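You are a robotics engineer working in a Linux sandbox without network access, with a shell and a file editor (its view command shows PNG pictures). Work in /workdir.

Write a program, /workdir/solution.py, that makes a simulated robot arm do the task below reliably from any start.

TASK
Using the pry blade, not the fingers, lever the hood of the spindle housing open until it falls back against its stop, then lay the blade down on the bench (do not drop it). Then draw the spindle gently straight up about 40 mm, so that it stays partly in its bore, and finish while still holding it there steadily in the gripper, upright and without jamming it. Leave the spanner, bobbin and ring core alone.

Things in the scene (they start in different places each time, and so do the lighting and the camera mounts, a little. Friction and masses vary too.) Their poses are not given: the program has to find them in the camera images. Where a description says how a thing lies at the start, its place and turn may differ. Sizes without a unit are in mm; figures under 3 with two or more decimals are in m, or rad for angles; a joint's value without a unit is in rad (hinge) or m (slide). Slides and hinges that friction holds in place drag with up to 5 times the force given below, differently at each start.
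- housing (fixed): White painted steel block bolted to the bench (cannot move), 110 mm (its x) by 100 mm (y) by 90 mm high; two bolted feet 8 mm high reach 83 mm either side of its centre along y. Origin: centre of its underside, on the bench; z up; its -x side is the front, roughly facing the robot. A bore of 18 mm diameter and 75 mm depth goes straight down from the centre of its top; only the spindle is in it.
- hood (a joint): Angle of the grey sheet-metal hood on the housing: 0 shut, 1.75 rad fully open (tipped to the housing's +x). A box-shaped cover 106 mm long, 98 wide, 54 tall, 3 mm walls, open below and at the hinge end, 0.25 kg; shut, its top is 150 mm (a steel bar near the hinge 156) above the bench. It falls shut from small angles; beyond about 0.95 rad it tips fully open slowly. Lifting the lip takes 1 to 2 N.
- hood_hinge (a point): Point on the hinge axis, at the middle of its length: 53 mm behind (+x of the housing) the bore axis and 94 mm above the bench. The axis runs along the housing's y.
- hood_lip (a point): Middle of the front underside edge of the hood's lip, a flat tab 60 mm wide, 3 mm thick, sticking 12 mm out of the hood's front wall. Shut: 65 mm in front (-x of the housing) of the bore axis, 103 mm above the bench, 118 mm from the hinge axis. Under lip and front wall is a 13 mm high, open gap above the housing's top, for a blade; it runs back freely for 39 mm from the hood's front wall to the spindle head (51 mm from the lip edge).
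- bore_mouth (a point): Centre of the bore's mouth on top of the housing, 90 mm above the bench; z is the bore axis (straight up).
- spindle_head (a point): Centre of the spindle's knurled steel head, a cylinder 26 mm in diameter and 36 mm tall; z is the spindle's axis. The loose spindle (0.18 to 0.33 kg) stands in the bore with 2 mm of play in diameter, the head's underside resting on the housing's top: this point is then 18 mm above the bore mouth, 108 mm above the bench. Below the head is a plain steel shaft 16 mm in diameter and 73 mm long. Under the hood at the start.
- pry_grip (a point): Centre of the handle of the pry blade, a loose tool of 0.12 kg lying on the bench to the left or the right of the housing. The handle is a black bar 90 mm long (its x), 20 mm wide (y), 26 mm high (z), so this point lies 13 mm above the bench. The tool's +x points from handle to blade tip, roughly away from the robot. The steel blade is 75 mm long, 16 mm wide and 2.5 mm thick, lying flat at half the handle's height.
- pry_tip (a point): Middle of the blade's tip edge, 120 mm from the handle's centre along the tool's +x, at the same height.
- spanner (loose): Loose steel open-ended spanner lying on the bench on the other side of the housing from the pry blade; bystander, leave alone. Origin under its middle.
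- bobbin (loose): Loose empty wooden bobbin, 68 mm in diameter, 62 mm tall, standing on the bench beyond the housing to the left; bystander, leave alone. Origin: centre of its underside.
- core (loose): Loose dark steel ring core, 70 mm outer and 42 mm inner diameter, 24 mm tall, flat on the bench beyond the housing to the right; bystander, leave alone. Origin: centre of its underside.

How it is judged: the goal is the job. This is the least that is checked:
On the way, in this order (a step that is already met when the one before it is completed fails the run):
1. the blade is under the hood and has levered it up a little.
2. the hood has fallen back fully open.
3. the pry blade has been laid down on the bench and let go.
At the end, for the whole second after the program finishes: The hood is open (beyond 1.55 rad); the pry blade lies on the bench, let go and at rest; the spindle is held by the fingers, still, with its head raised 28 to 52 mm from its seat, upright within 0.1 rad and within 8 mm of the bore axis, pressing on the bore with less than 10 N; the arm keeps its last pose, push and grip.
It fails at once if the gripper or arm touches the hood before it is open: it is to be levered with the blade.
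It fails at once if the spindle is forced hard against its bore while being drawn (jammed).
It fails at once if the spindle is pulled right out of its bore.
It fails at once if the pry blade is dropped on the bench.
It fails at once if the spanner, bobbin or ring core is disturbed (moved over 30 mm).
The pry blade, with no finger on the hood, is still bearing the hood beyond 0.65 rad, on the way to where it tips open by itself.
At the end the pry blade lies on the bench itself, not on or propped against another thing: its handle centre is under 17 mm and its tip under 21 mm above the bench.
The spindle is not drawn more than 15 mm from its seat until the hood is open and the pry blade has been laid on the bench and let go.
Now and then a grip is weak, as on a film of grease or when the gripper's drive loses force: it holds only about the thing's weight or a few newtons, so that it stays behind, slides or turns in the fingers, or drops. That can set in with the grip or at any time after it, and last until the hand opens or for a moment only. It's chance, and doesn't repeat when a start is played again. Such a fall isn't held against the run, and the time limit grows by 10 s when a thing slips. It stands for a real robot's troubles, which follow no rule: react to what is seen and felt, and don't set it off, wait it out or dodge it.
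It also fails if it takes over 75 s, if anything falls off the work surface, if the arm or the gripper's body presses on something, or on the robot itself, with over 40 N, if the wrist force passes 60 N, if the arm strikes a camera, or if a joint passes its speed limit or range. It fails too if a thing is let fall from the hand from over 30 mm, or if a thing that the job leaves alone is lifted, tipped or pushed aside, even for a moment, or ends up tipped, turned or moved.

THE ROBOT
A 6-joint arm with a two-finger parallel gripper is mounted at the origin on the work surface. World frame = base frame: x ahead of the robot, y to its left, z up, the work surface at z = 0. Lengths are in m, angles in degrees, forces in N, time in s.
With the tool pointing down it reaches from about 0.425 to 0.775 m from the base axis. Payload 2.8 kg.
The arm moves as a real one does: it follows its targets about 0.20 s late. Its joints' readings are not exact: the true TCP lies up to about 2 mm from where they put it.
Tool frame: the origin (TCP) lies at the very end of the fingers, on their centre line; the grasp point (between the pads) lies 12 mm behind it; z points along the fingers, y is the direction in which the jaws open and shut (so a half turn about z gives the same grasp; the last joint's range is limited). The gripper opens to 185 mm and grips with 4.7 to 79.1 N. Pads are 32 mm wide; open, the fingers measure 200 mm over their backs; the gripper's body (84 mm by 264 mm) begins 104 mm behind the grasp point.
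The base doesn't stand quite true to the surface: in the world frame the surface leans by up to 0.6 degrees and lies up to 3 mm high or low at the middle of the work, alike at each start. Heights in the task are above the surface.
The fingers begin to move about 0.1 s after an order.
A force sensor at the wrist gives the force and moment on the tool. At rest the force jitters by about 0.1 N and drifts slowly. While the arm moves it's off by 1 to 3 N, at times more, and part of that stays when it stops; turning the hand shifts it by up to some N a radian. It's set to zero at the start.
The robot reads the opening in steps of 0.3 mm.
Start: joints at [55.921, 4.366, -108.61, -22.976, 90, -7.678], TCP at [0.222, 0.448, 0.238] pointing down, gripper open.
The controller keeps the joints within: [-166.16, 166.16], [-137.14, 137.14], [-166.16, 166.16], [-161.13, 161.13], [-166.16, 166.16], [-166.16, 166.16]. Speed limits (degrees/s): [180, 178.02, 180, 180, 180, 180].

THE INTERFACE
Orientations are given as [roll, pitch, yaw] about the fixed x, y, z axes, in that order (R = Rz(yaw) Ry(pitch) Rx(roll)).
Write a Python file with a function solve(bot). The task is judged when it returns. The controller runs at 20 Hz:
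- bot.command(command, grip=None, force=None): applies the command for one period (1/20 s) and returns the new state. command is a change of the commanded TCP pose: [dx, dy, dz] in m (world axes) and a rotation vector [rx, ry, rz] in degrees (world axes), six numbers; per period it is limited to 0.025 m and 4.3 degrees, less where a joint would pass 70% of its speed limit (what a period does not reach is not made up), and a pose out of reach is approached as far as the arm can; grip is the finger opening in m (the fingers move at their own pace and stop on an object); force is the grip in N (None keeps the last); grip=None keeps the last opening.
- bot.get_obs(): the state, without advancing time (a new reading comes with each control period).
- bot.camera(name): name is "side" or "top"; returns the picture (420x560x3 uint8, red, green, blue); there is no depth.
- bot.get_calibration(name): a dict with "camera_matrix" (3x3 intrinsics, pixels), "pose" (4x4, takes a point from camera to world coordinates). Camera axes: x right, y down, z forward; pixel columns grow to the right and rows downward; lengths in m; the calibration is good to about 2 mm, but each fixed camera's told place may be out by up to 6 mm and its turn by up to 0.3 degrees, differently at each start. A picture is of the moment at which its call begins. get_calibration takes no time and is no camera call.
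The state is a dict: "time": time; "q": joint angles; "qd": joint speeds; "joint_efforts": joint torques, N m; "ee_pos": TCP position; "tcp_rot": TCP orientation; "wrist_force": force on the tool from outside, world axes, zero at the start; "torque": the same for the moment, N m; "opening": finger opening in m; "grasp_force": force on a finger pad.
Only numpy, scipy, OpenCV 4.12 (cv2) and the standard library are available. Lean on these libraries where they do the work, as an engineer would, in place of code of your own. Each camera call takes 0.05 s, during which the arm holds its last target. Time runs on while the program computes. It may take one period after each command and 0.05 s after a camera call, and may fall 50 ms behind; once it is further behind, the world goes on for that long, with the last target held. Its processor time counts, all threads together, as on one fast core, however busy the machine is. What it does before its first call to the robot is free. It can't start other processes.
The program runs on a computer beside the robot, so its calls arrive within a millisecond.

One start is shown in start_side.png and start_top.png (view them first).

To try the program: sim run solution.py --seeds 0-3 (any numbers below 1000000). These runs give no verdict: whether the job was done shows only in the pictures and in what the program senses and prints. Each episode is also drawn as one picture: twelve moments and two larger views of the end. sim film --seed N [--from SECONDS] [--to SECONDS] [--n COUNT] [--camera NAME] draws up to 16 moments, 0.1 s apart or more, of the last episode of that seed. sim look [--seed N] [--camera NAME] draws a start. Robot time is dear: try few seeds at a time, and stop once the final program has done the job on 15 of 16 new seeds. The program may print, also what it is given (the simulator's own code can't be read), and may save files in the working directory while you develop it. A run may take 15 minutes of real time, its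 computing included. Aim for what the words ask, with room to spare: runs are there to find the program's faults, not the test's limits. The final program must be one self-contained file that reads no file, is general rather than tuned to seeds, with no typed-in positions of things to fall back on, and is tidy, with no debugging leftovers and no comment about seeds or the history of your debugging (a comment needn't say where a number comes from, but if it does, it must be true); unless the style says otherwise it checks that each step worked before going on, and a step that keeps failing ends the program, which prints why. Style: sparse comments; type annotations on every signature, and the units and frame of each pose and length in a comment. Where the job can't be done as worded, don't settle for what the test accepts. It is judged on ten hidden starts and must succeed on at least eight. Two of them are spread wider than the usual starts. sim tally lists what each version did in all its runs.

View /workdir/start_side.png

View /workdir/start_top.png

```bash
cd /workdir; ls -la; sim --help; sim run --help; sim film --help; sim look --help; nproc; python3 -V
```

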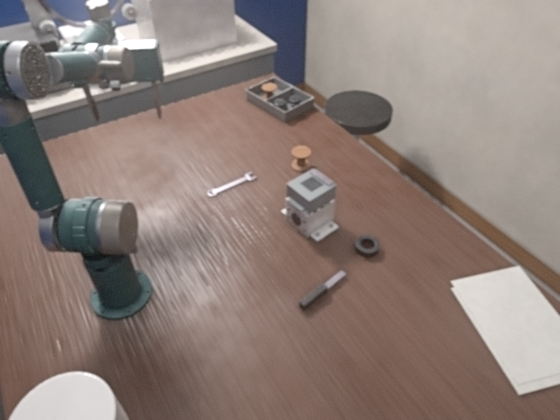

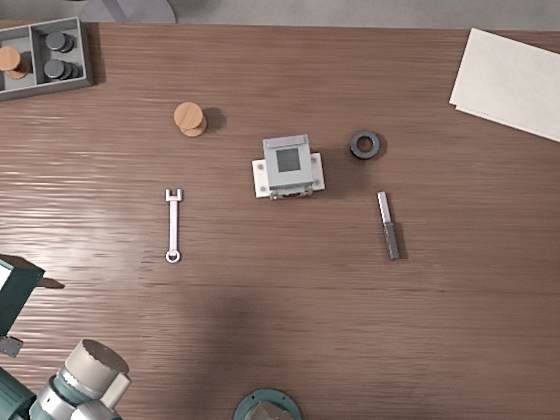

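```text
total 596
drwxr-xr-x  3 agent agent   4096 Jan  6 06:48 .
drwxr-xr-x 23 root  root    4096 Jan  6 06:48 ..
drwxr-xr-x  2 agent agent   4096 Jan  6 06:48 pics
-rw-r--r--  1 agent agent 291527 Jan  1  1970 start_side.png
-rw-r--r--  1 agent agent 299117 Jan  1  1970 start_top.png
usage: sim [-h] {run,look,film,tally} ...

positional arguments:
  {run,look,film,tally}

options:
  -h, --help            show this help message and exit
usage: sim run [-h] [--seeds SEEDS] [--film] program

positional arguments:
  program

options:
  -h, --help     show this help message and exit
  --seeds SEEDS
  --film
usage: sim film [-h] [--seed SEED] [--from START] [--to STOP] [--n N]
                [--camera CAMERA]

options:
  -h, --help       show this help message and exit
  --seed SEED
  --from START
  --to STOP
  --n N
  --camera CAMERA
usage: sim look [-h] [--seed SEED] [--camera CAMERA]

options:
  -h, --help       show this help message and exit
  --seed SEED
  --camera CAMERA
4
Python 3.13.15
```

```bash
cd /workdir; mkdir -p d; cat > cap.py <<'E'
import numpy as np, cv2, pickle, time, os
def solve(bot):
    o=bot.get_obs()
    D={n:(bot.camera(n),bot.get_calibration(n)) for n in("side","top")}
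    D['top2']=bot.camera('top');D['o']=o
    k=len(os.listdir('/workdir/d'))
    pickle.dump(D,open(f'/workdir/d/{time.time():.3f}.pkl','wb'))
    print(o); print(D['side'][1],D['top'][1])
E
sim run cap.py --seeds 0-3; ls d pics; sim tally
```

```text
seed 0: ran (1.45 s)
  peaks (forces smoothed over 0.04 s; joint_speed as a share of its limit): {'wrist_N': 0.02, 'joint_speed': 0.0}
  printed:
    {'time': 0.0, 'q': array([  55.91970496,    4.39656854, -108.65703268,  -22.94531277,
             90.00028454,   -7.68054443]), 'qd': array([ 0.09139559, -0.0449998 , -0.18567034, -0.07657846, -0.17891307,
           -0.00620295]), 'joint_efforts': array([-3.62862805e-02, -2.74387492e+01,  1.81276721e+01, -5.44072363e+00,
           -1.10516001e-02,  1.40880140e-02]), 'ee_pos': array([0.22205216, 0.44746125, 0.23773144]), 'tcp_rot': array([-1.79985245e+02,  1.07278928e-01,  6.36002629e+01]), 'wrist_force': array([0., 0., 0.]), 'torque': array([-5.37591137e-05, -7.56407904e-04,  4.57559008e-04]), 'grasp_force': 0.0, 'opening': 0.184704}
    {'camera_matrix': array([[445.59268437,   0.        , 276.03426065],
           [  0.        , 445.59268437, 212.40458483],
           [  0.        ,   0.        ,   1.        ]]), 'pose': array([[ 0.85261368, -0.36024805,  0.3785119 ,  0.01165332],
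           [-0.52252641, -0.59334367,  0.61229849, -0.83477623],
           [ 0.00400831, -0.71983653, -0.69413205,  0.98384498],
           [ 0.        ,  0.        ,  0.        ,  1.        ]])} {'camera_matrix': array([[515.00623459,   0.        , 287.94704656],
           [  0.        , 515.00623459, 213.80428439],
           [  0.        ,   0.        ,   1.        ]]), 'pose': array([[-0.00729084, -0.98690724,  0.16112398,  0.31639221],
           [-0.99995542,  0.00622873, -0.00709603, -0.03634463],
           [ 0.00599953, -0.16116853, -0.98690866,  1.21511977],
           [ 0.        ,  0.        ,  0.        ,  1.        ]])}
seed 1: ran (1.45 s)
  peaks (forces smoothed over 0.04 s; joint_speed as a share of its limit): {'wrist_N': 0.02, 'joint_speed': 0.0}
  printed:
    {'time': 0.0, 'q': array([  55.92105482,    4.39780563, -108.65891518,  -22.94665641,
             90.00066586,   -7.67697397]), 'qd': array([-0.02547088,  0.03738291, -0.16074474, -0.01327635,  0.14628985,
            0.1412557 ]), 'joint_efforts': array([ -0.02866918, -27.4848098 ,  18.145057  ,  -5.43550722,
             0.02776347,   0.03274784]), 'ee_pos': array([0.22203629, 0.44746192, 0.23771037]), 'tcp_rot': array([-1.79984637e+02,  1.08988934e-01,  6.35980428e+01]), 'wrist_force': array([0., 0., 0.]), 'torque': array([0.0087672 , 0.00584446, 0.00330358]), 'grasp_force': 0.0, 'opening': 0.184704}
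    {'camera_matrix': array([[445.59268437,   0.        , 276.03426065],
           [  0.        , 445.59268437, 212.40458483],
           [  0.        ,   0.        ,   1.        ]]), 'pose': array([[ 0.8390018 , -0.39435093,  0.37491776,  0.01128402],
           [-0.54371504, -0.58073459,  0.60590535, -0.82038709],
           [-0.02121162, -0.7122041 , -0.70165189,  0.998205  ],
           [ 0.        ,  0.        ,  0.        ,  1.        ]])} {'camera_matrix': array([[515.00623459,   0.        , 287.94704656],
           [  0.        , 515.00623459, 213.80428439],
           [  0.        ,   0.        ,   1.        ]]), 'pose': array([[-1.98976993e-02, -9.85312602e-01,  1.69597047e-01,
             2.98979934e-01],
           [-9.99802021e-01,  1.96076210e-02, -3.38522355e-03,
            -2.56838501e-02],
           [ 1.01088067e-05, -1.69630828e-01, -9.85507677e-01,
             1.23621238e+00],
           [ 0.00000000e+00,  0.00000000e+00,  0.00000000e+00,
             1.00000000e+00]])}
seed 2: ran (1.45 s)
  peaks (forces smoothed over 0.04 s; joint_speed as a share of its limit): {'wrist_N': 0.02, 'joint_speed': 0.0}
  printed:
    {'time': 0.0, 'q': array([  55.92287173,    4.39785183, -108.658047  ,  -22.94543865,
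             89.99919724,   -7.67589102]), 'qd': array([-0.0465456 , -0.06813126,  0.09103797,  0.05473228,  0.0644023 ,
           -0.13046844]), 'joint_efforts': array([-3.61600952e-02, -2.75157722e+01,  1.81262994e+01, -5.44142387e+00,
           -7.86436185e-03, -2.52643698e-02]), 'ee_pos': array([0.22202799, 0.44746488, 0.23771255]), 'tcp_rot': array([-1.79986041e+02,  1.09577629e-01,  6.35987769e+01]), 'wrist_force': array([0., 0., 0.]), 'torque': array([-0.00013459,  0.00127368,  0.00096048]), 'grasp_force': 0.0, 'opening': 0.184704}
    {'camera_matrix': array([[445.59268437,   0.        , 276.03426065],
           [  0.        , 445.59268437, 212.40458483],
           [  0.        ,   0.        ,   1.        ]]), 'pose': array([[ 0.839946  , -0.38102181,  0.38641053,  0.00765423],
           [-0.54261126, -0.60015845,  0.58769283, -0.81636476],
           [ 0.00798377, -0.70330094, -0.71084741,  1.01996136],
           [ 0.        ,  0.        ,  0.        ,  1.        ]])} {'camera_matrix': array([[515.00623459,   0.        , 287.94704656],
           [  0.        , 515.00623459, 213.80428439],
           [  0.        ,   0.        ,   1.        ]]), 'pose': array([[ 0.0145488 , -0.98617319,  0.16507805,  0.31043267],
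           [-0.99939634, -0.01955101, -0.02871768, -0.00870657],
           [ 0.03154805, -0.16456059, -0.98586233,  1.24139986],
           [ 0.        ,  0.        ,  0.        ,  1.        ]])}
seed 3: ran (1.45 s)
  peaks (forces smoothed over 0.04 s; joint_speed as a share of its limit): {'wrist_N': 0.02, 'joint_speed': 0.0}
  printed:
    {'time': 0.0, 'q': array([  55.92156253,    4.39760895, -108.65939524,  -22.94559205,
             90.00248263,   -7.67768523]), 'qd': array([-0.07437708,  0.09203041,  0.00206393,  0.08837318, -0.07138476,
           -0.09078165]), 'joint_efforts': array([-6.55590221e-02, -2.75677922e+01,  1.81183861e+01, -5.40201645e+00,
            8.71101477e-03, -4.99944334e-03]), 'ee_pos': array([0.22202029, 0.44746193, 0.23770422]), 'tcp_rot': array([-1.79982655e+02,  1.10081679e-01,  6.35992620e+01]), 'wrist_force': array([0., 0., 0.]), 'torque': array([-0.00690193,  0.00108103,  0.00526151]), 'grasp_force': 0.0, 'opening': 0.184704}
    {'camera_matrix': array([[445.59268437,   0.        , 276.03426065],
           [  0.        , 445.59268437, 212.40458483],
           [  0.        ,   0.        ,   1.        ]]), 'pose': array([[ 0.84195358, -0.37101003,  0.39174702, -0.00879717],
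           [-0.53947663, -0.59084346,  0.5998908 , -0.81091899],
           [ 0.00889566, -0.71641857, -0.69761401,  0.98453163],
           [ 0.        ,  0.        ,  0.        ,  1.        ]])} {'camera_matrix': array([[515.00623459,   0.        , 287.94704656],
           [  0.        , 515.00623459, 213.80428439],
           [  0.        ,   0.        ,   1.        ]]), 'pose': array([[ 0.02318686, -0.99057421,  0.13500035,  0.32346647],
           [-0.99972697, -0.02258388,  0.00599642, -0.02550099],
           [-0.00289107, -0.13510253, -0.99082741,  1.24232255],
           [ 0.        ,  0.        ,  0.        ,  1.        ]])}
4 run
d:
1799218159.533.pkl
1799218159.791.pkl
1799218159.927.pkl
1799218160.099.pkl

pics:
version 1, cap.py: 4 runs, on seeds 0-3; peak wrist force 0 N, highest fall 0 mm, largest shift of a thing to be left alone 0 mm
The program as it stands hasn't run.
```

```bash
cd /workdir; sim run cap.py --seeds 4-15 | grep -c ran; cat > v.py <<'E'
import pickle,glob,cv2,numpy as np
F=sorted(glob.glob('d/*.pkl'))
def proj(c,P):
    T=np.linalg.inv(c['pose']);p=c['camera_matrix']@(T[:3,:3]@P+T[:3,3]);return p[:2]/p[2]
ims=[];ss=[]
for f in F:
    D=pickle.load(open(f,'rb'))
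    ims.append(D['top'][0][60:320,100:460,::-1]); ss.append(D['side'][0][100:360,140:500,::-1])
for n,a in(('t',ims),('s',ss)):
    cv2.imwrite(f'pics/{n}.png',np.vstack([np.hstack(a[i:i+4]) for i in range(0,16,4)]))
E
python3 v.py
```

View /workdir/pics/t.png

View /workdir/pics/s.png

```text
12
```

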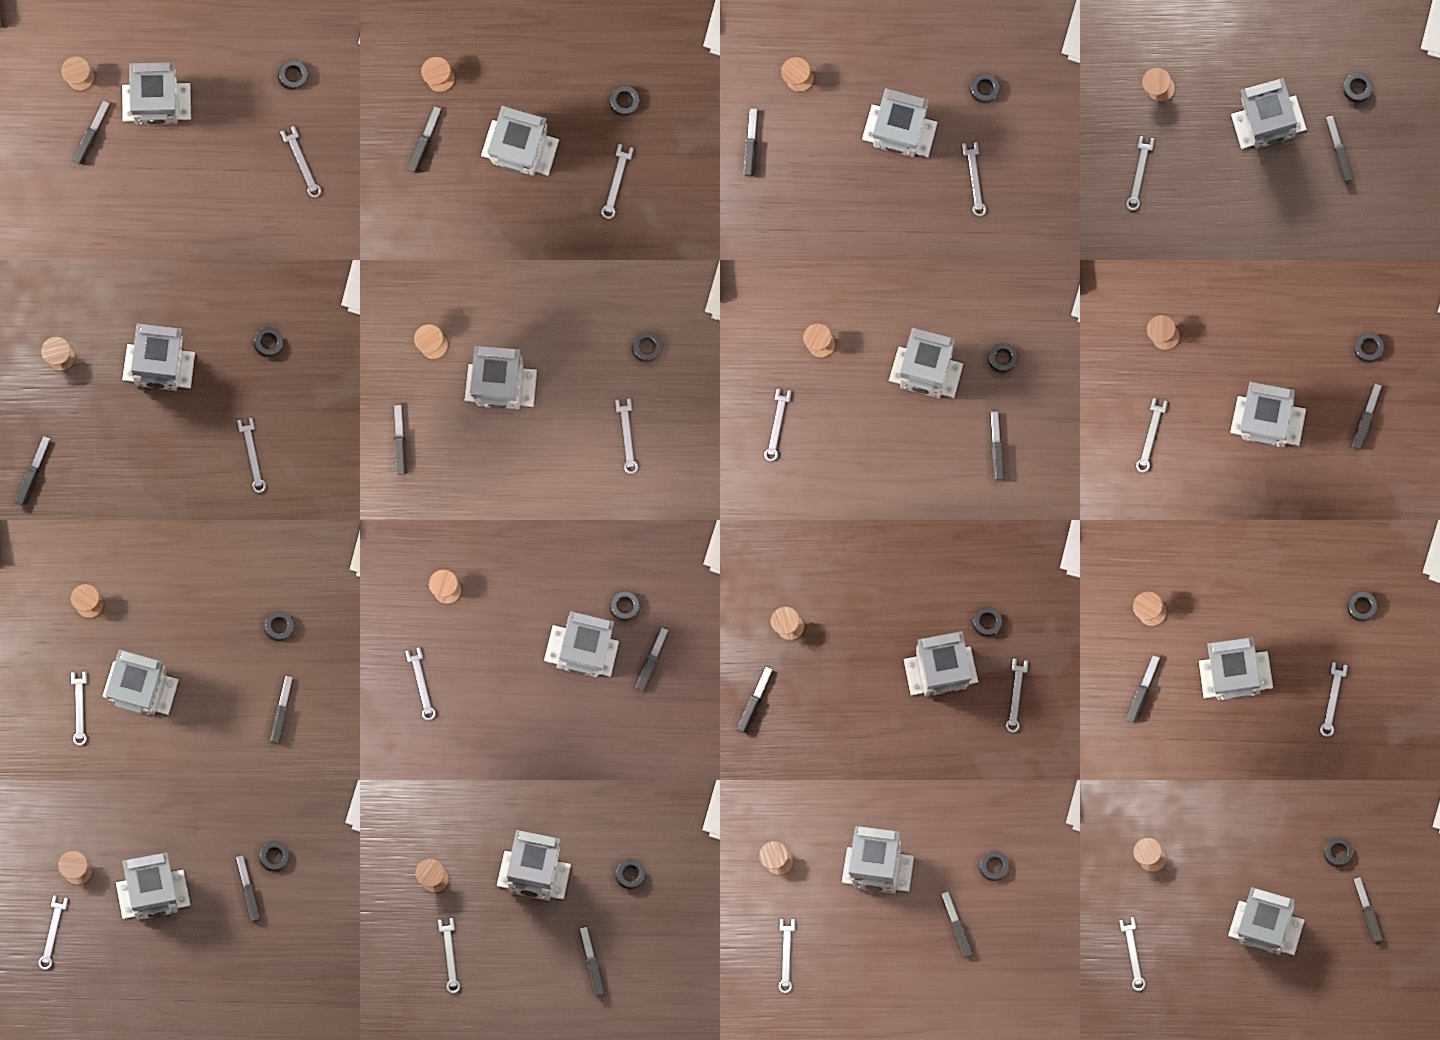

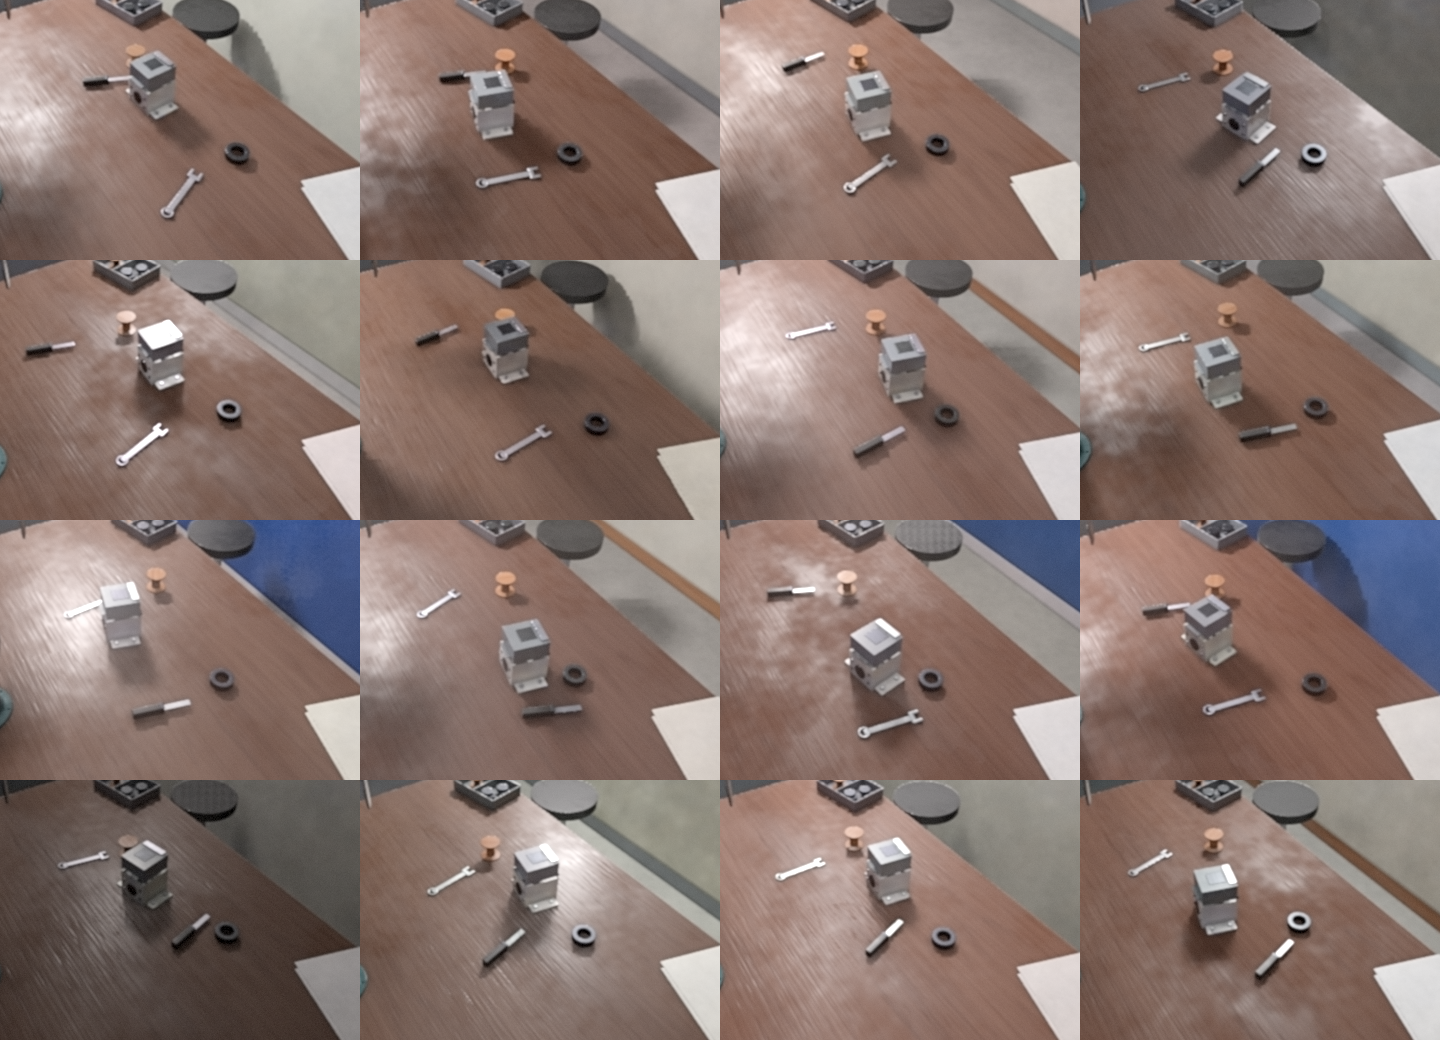

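```bash
cd /workdir; cat > v2.py <<'E'
import pickle,glob,cv2,numpy as np
F=sorted(glob.glob('d/*.pkl'))
L=lambda i:pickle.load(open(F[i],'rb'))
def cr(im,x,y,r=50,s=5): return cv2.resize(im[y-r:y+r,x-r:x+r,::-1],None,fx=s,fy=s,interpolation=cv2.INTER_CUBIC)
a=[cr(L(0)['top'][0],255,155),cr(L(3)['top'][0],288,175),cr(L(8)['top'][0],238,222)]
b=[cr(L(0)['side'][0],292,185),cr(L(3)['side'][0],305,208),cr(L(8)['side'][0],262,195)]
c=[cr(L(0)['top'][0],192,192),cr(L(3)['top'][0],360,208),cr(L(8)['top'][0],382,250)]
cv2.imwrite('pics/z.png',np.vstack([np.hstack(a),np.hstack(b),np.hstack(c)]))
E
python3 v2.py
```

View /workdir/pics/z.png

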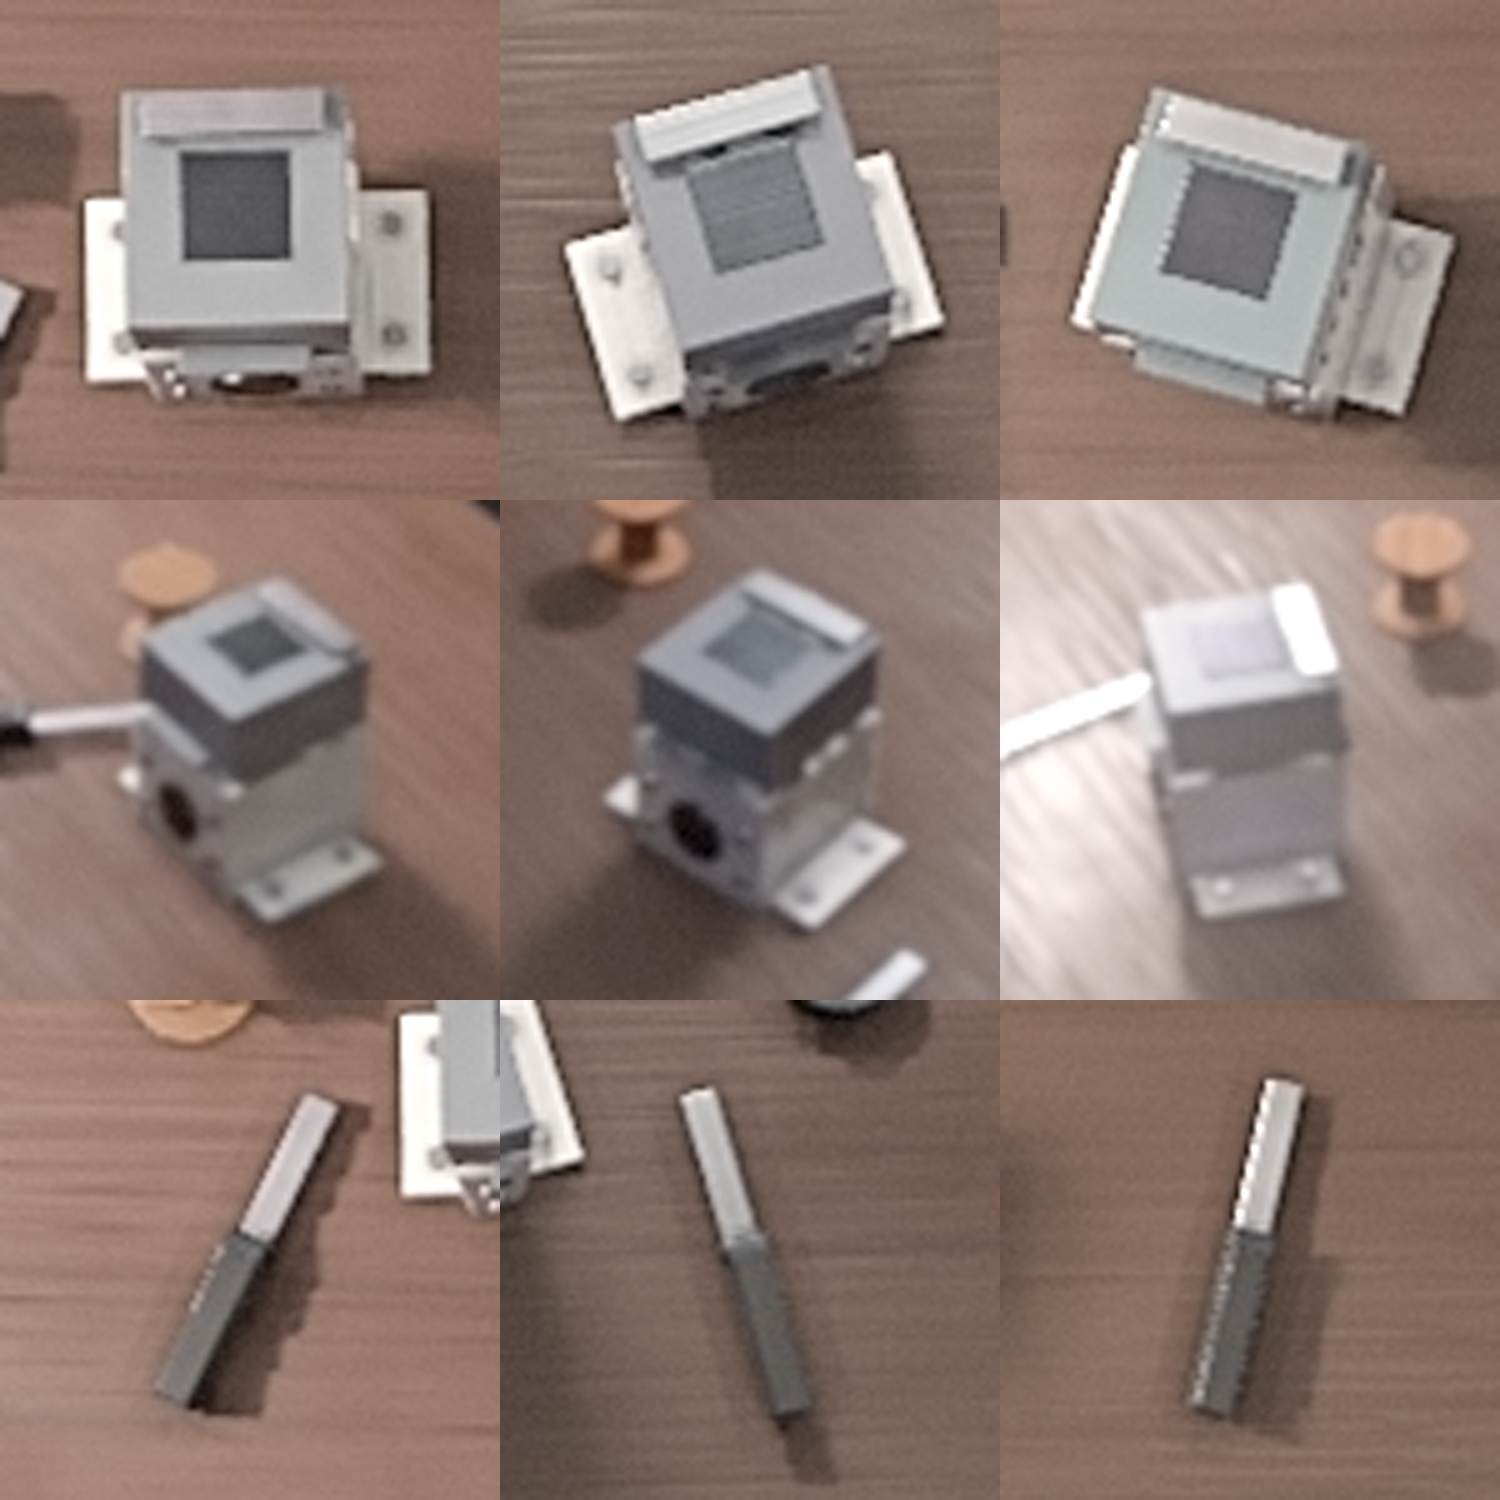

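```bash
cd /workdir; cat > vis.py <<'E'
import numpy as np, cv2
from scipy.optimize import minimize
from scipy.ndimage import map_coordinates
CELL=0.002
def rotz(a):
    c,s=np.cos(a),np.sin(a);return np.array([[c,-s,0],[s,c,0],[0,0,1.]])
class View:
    def __init__(s,img,cal):
        s.img=img
        s.P=cal['camera_matrix']@np.linalg.inv(cal['pose'])[:3]
        s.eye=cal['pose'][:3,3]
        L=np.log(img.astype(np.float32)+12)
        s.feat=np.dstack([L.mean(2),3*(L[...,0]-(L[...,1]+L[...,2])/2)])
    def project(s,p):
        h=p@s.P[:,:3].T+s.P[:,3];return h[...,:2]/h[...,2:]
    def sample(s,p,im=None):
        uv=s.project(p).astype(np.float32)
        return cv2.remap(s.feat if im is None else im,uv[...,0],uv[...,1],cv2.INTER_CUBIC,borderMode=cv2.BORDER_REPLICATE)
def grid(xs,ys,z):
    X,Y=np.meshgrid(xs,ys,indexing='ij');return np.dstack([X,Y,np.full_like(X,z)])
def search(v,z,tmpl,half,yaws):
    xs=np.arange(0.22,0.95,CELL);ys=np.arange(-0.55,0.55,CELL)
    plan=v.sample(grid(xs,ys,z))
    n=int(half/CELL);a=np.arange(-n,n+1)*CELL;g=grid(a,a,0)
    best=(-1,)
    for yaw in yaws:
        l=g@rotz(yaw)
        t=tmpl(l[...,0],l[...,1])
        sc=t(plan)
        i,j=np.unravel_index(sc.argmax(),sc.shape)
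        if sc[i,j]>best[0]:best=(sc[i,j],xs[i],ys[j],yaw)
    return best
E
cat > v3.py <<'E'
import pickle,glob
from vis import *
F=sorted(glob.glob('d/*.pkl'))
a=[];b=[]
for f in F:
    D=pickle.load(open(f,'rb'));v=View(*D['top'])
    a.append(np.clip(v.feat[60:320,100:460,1]*150+60,0,255).astype(np.uint8))
cv2.imwrite('pics/t.png',np.vstack([np.hstack(a[i:i+4]) for i in range(0,16,4)]))
E
python3 v3.py
```

View /workdir/pics/t.png

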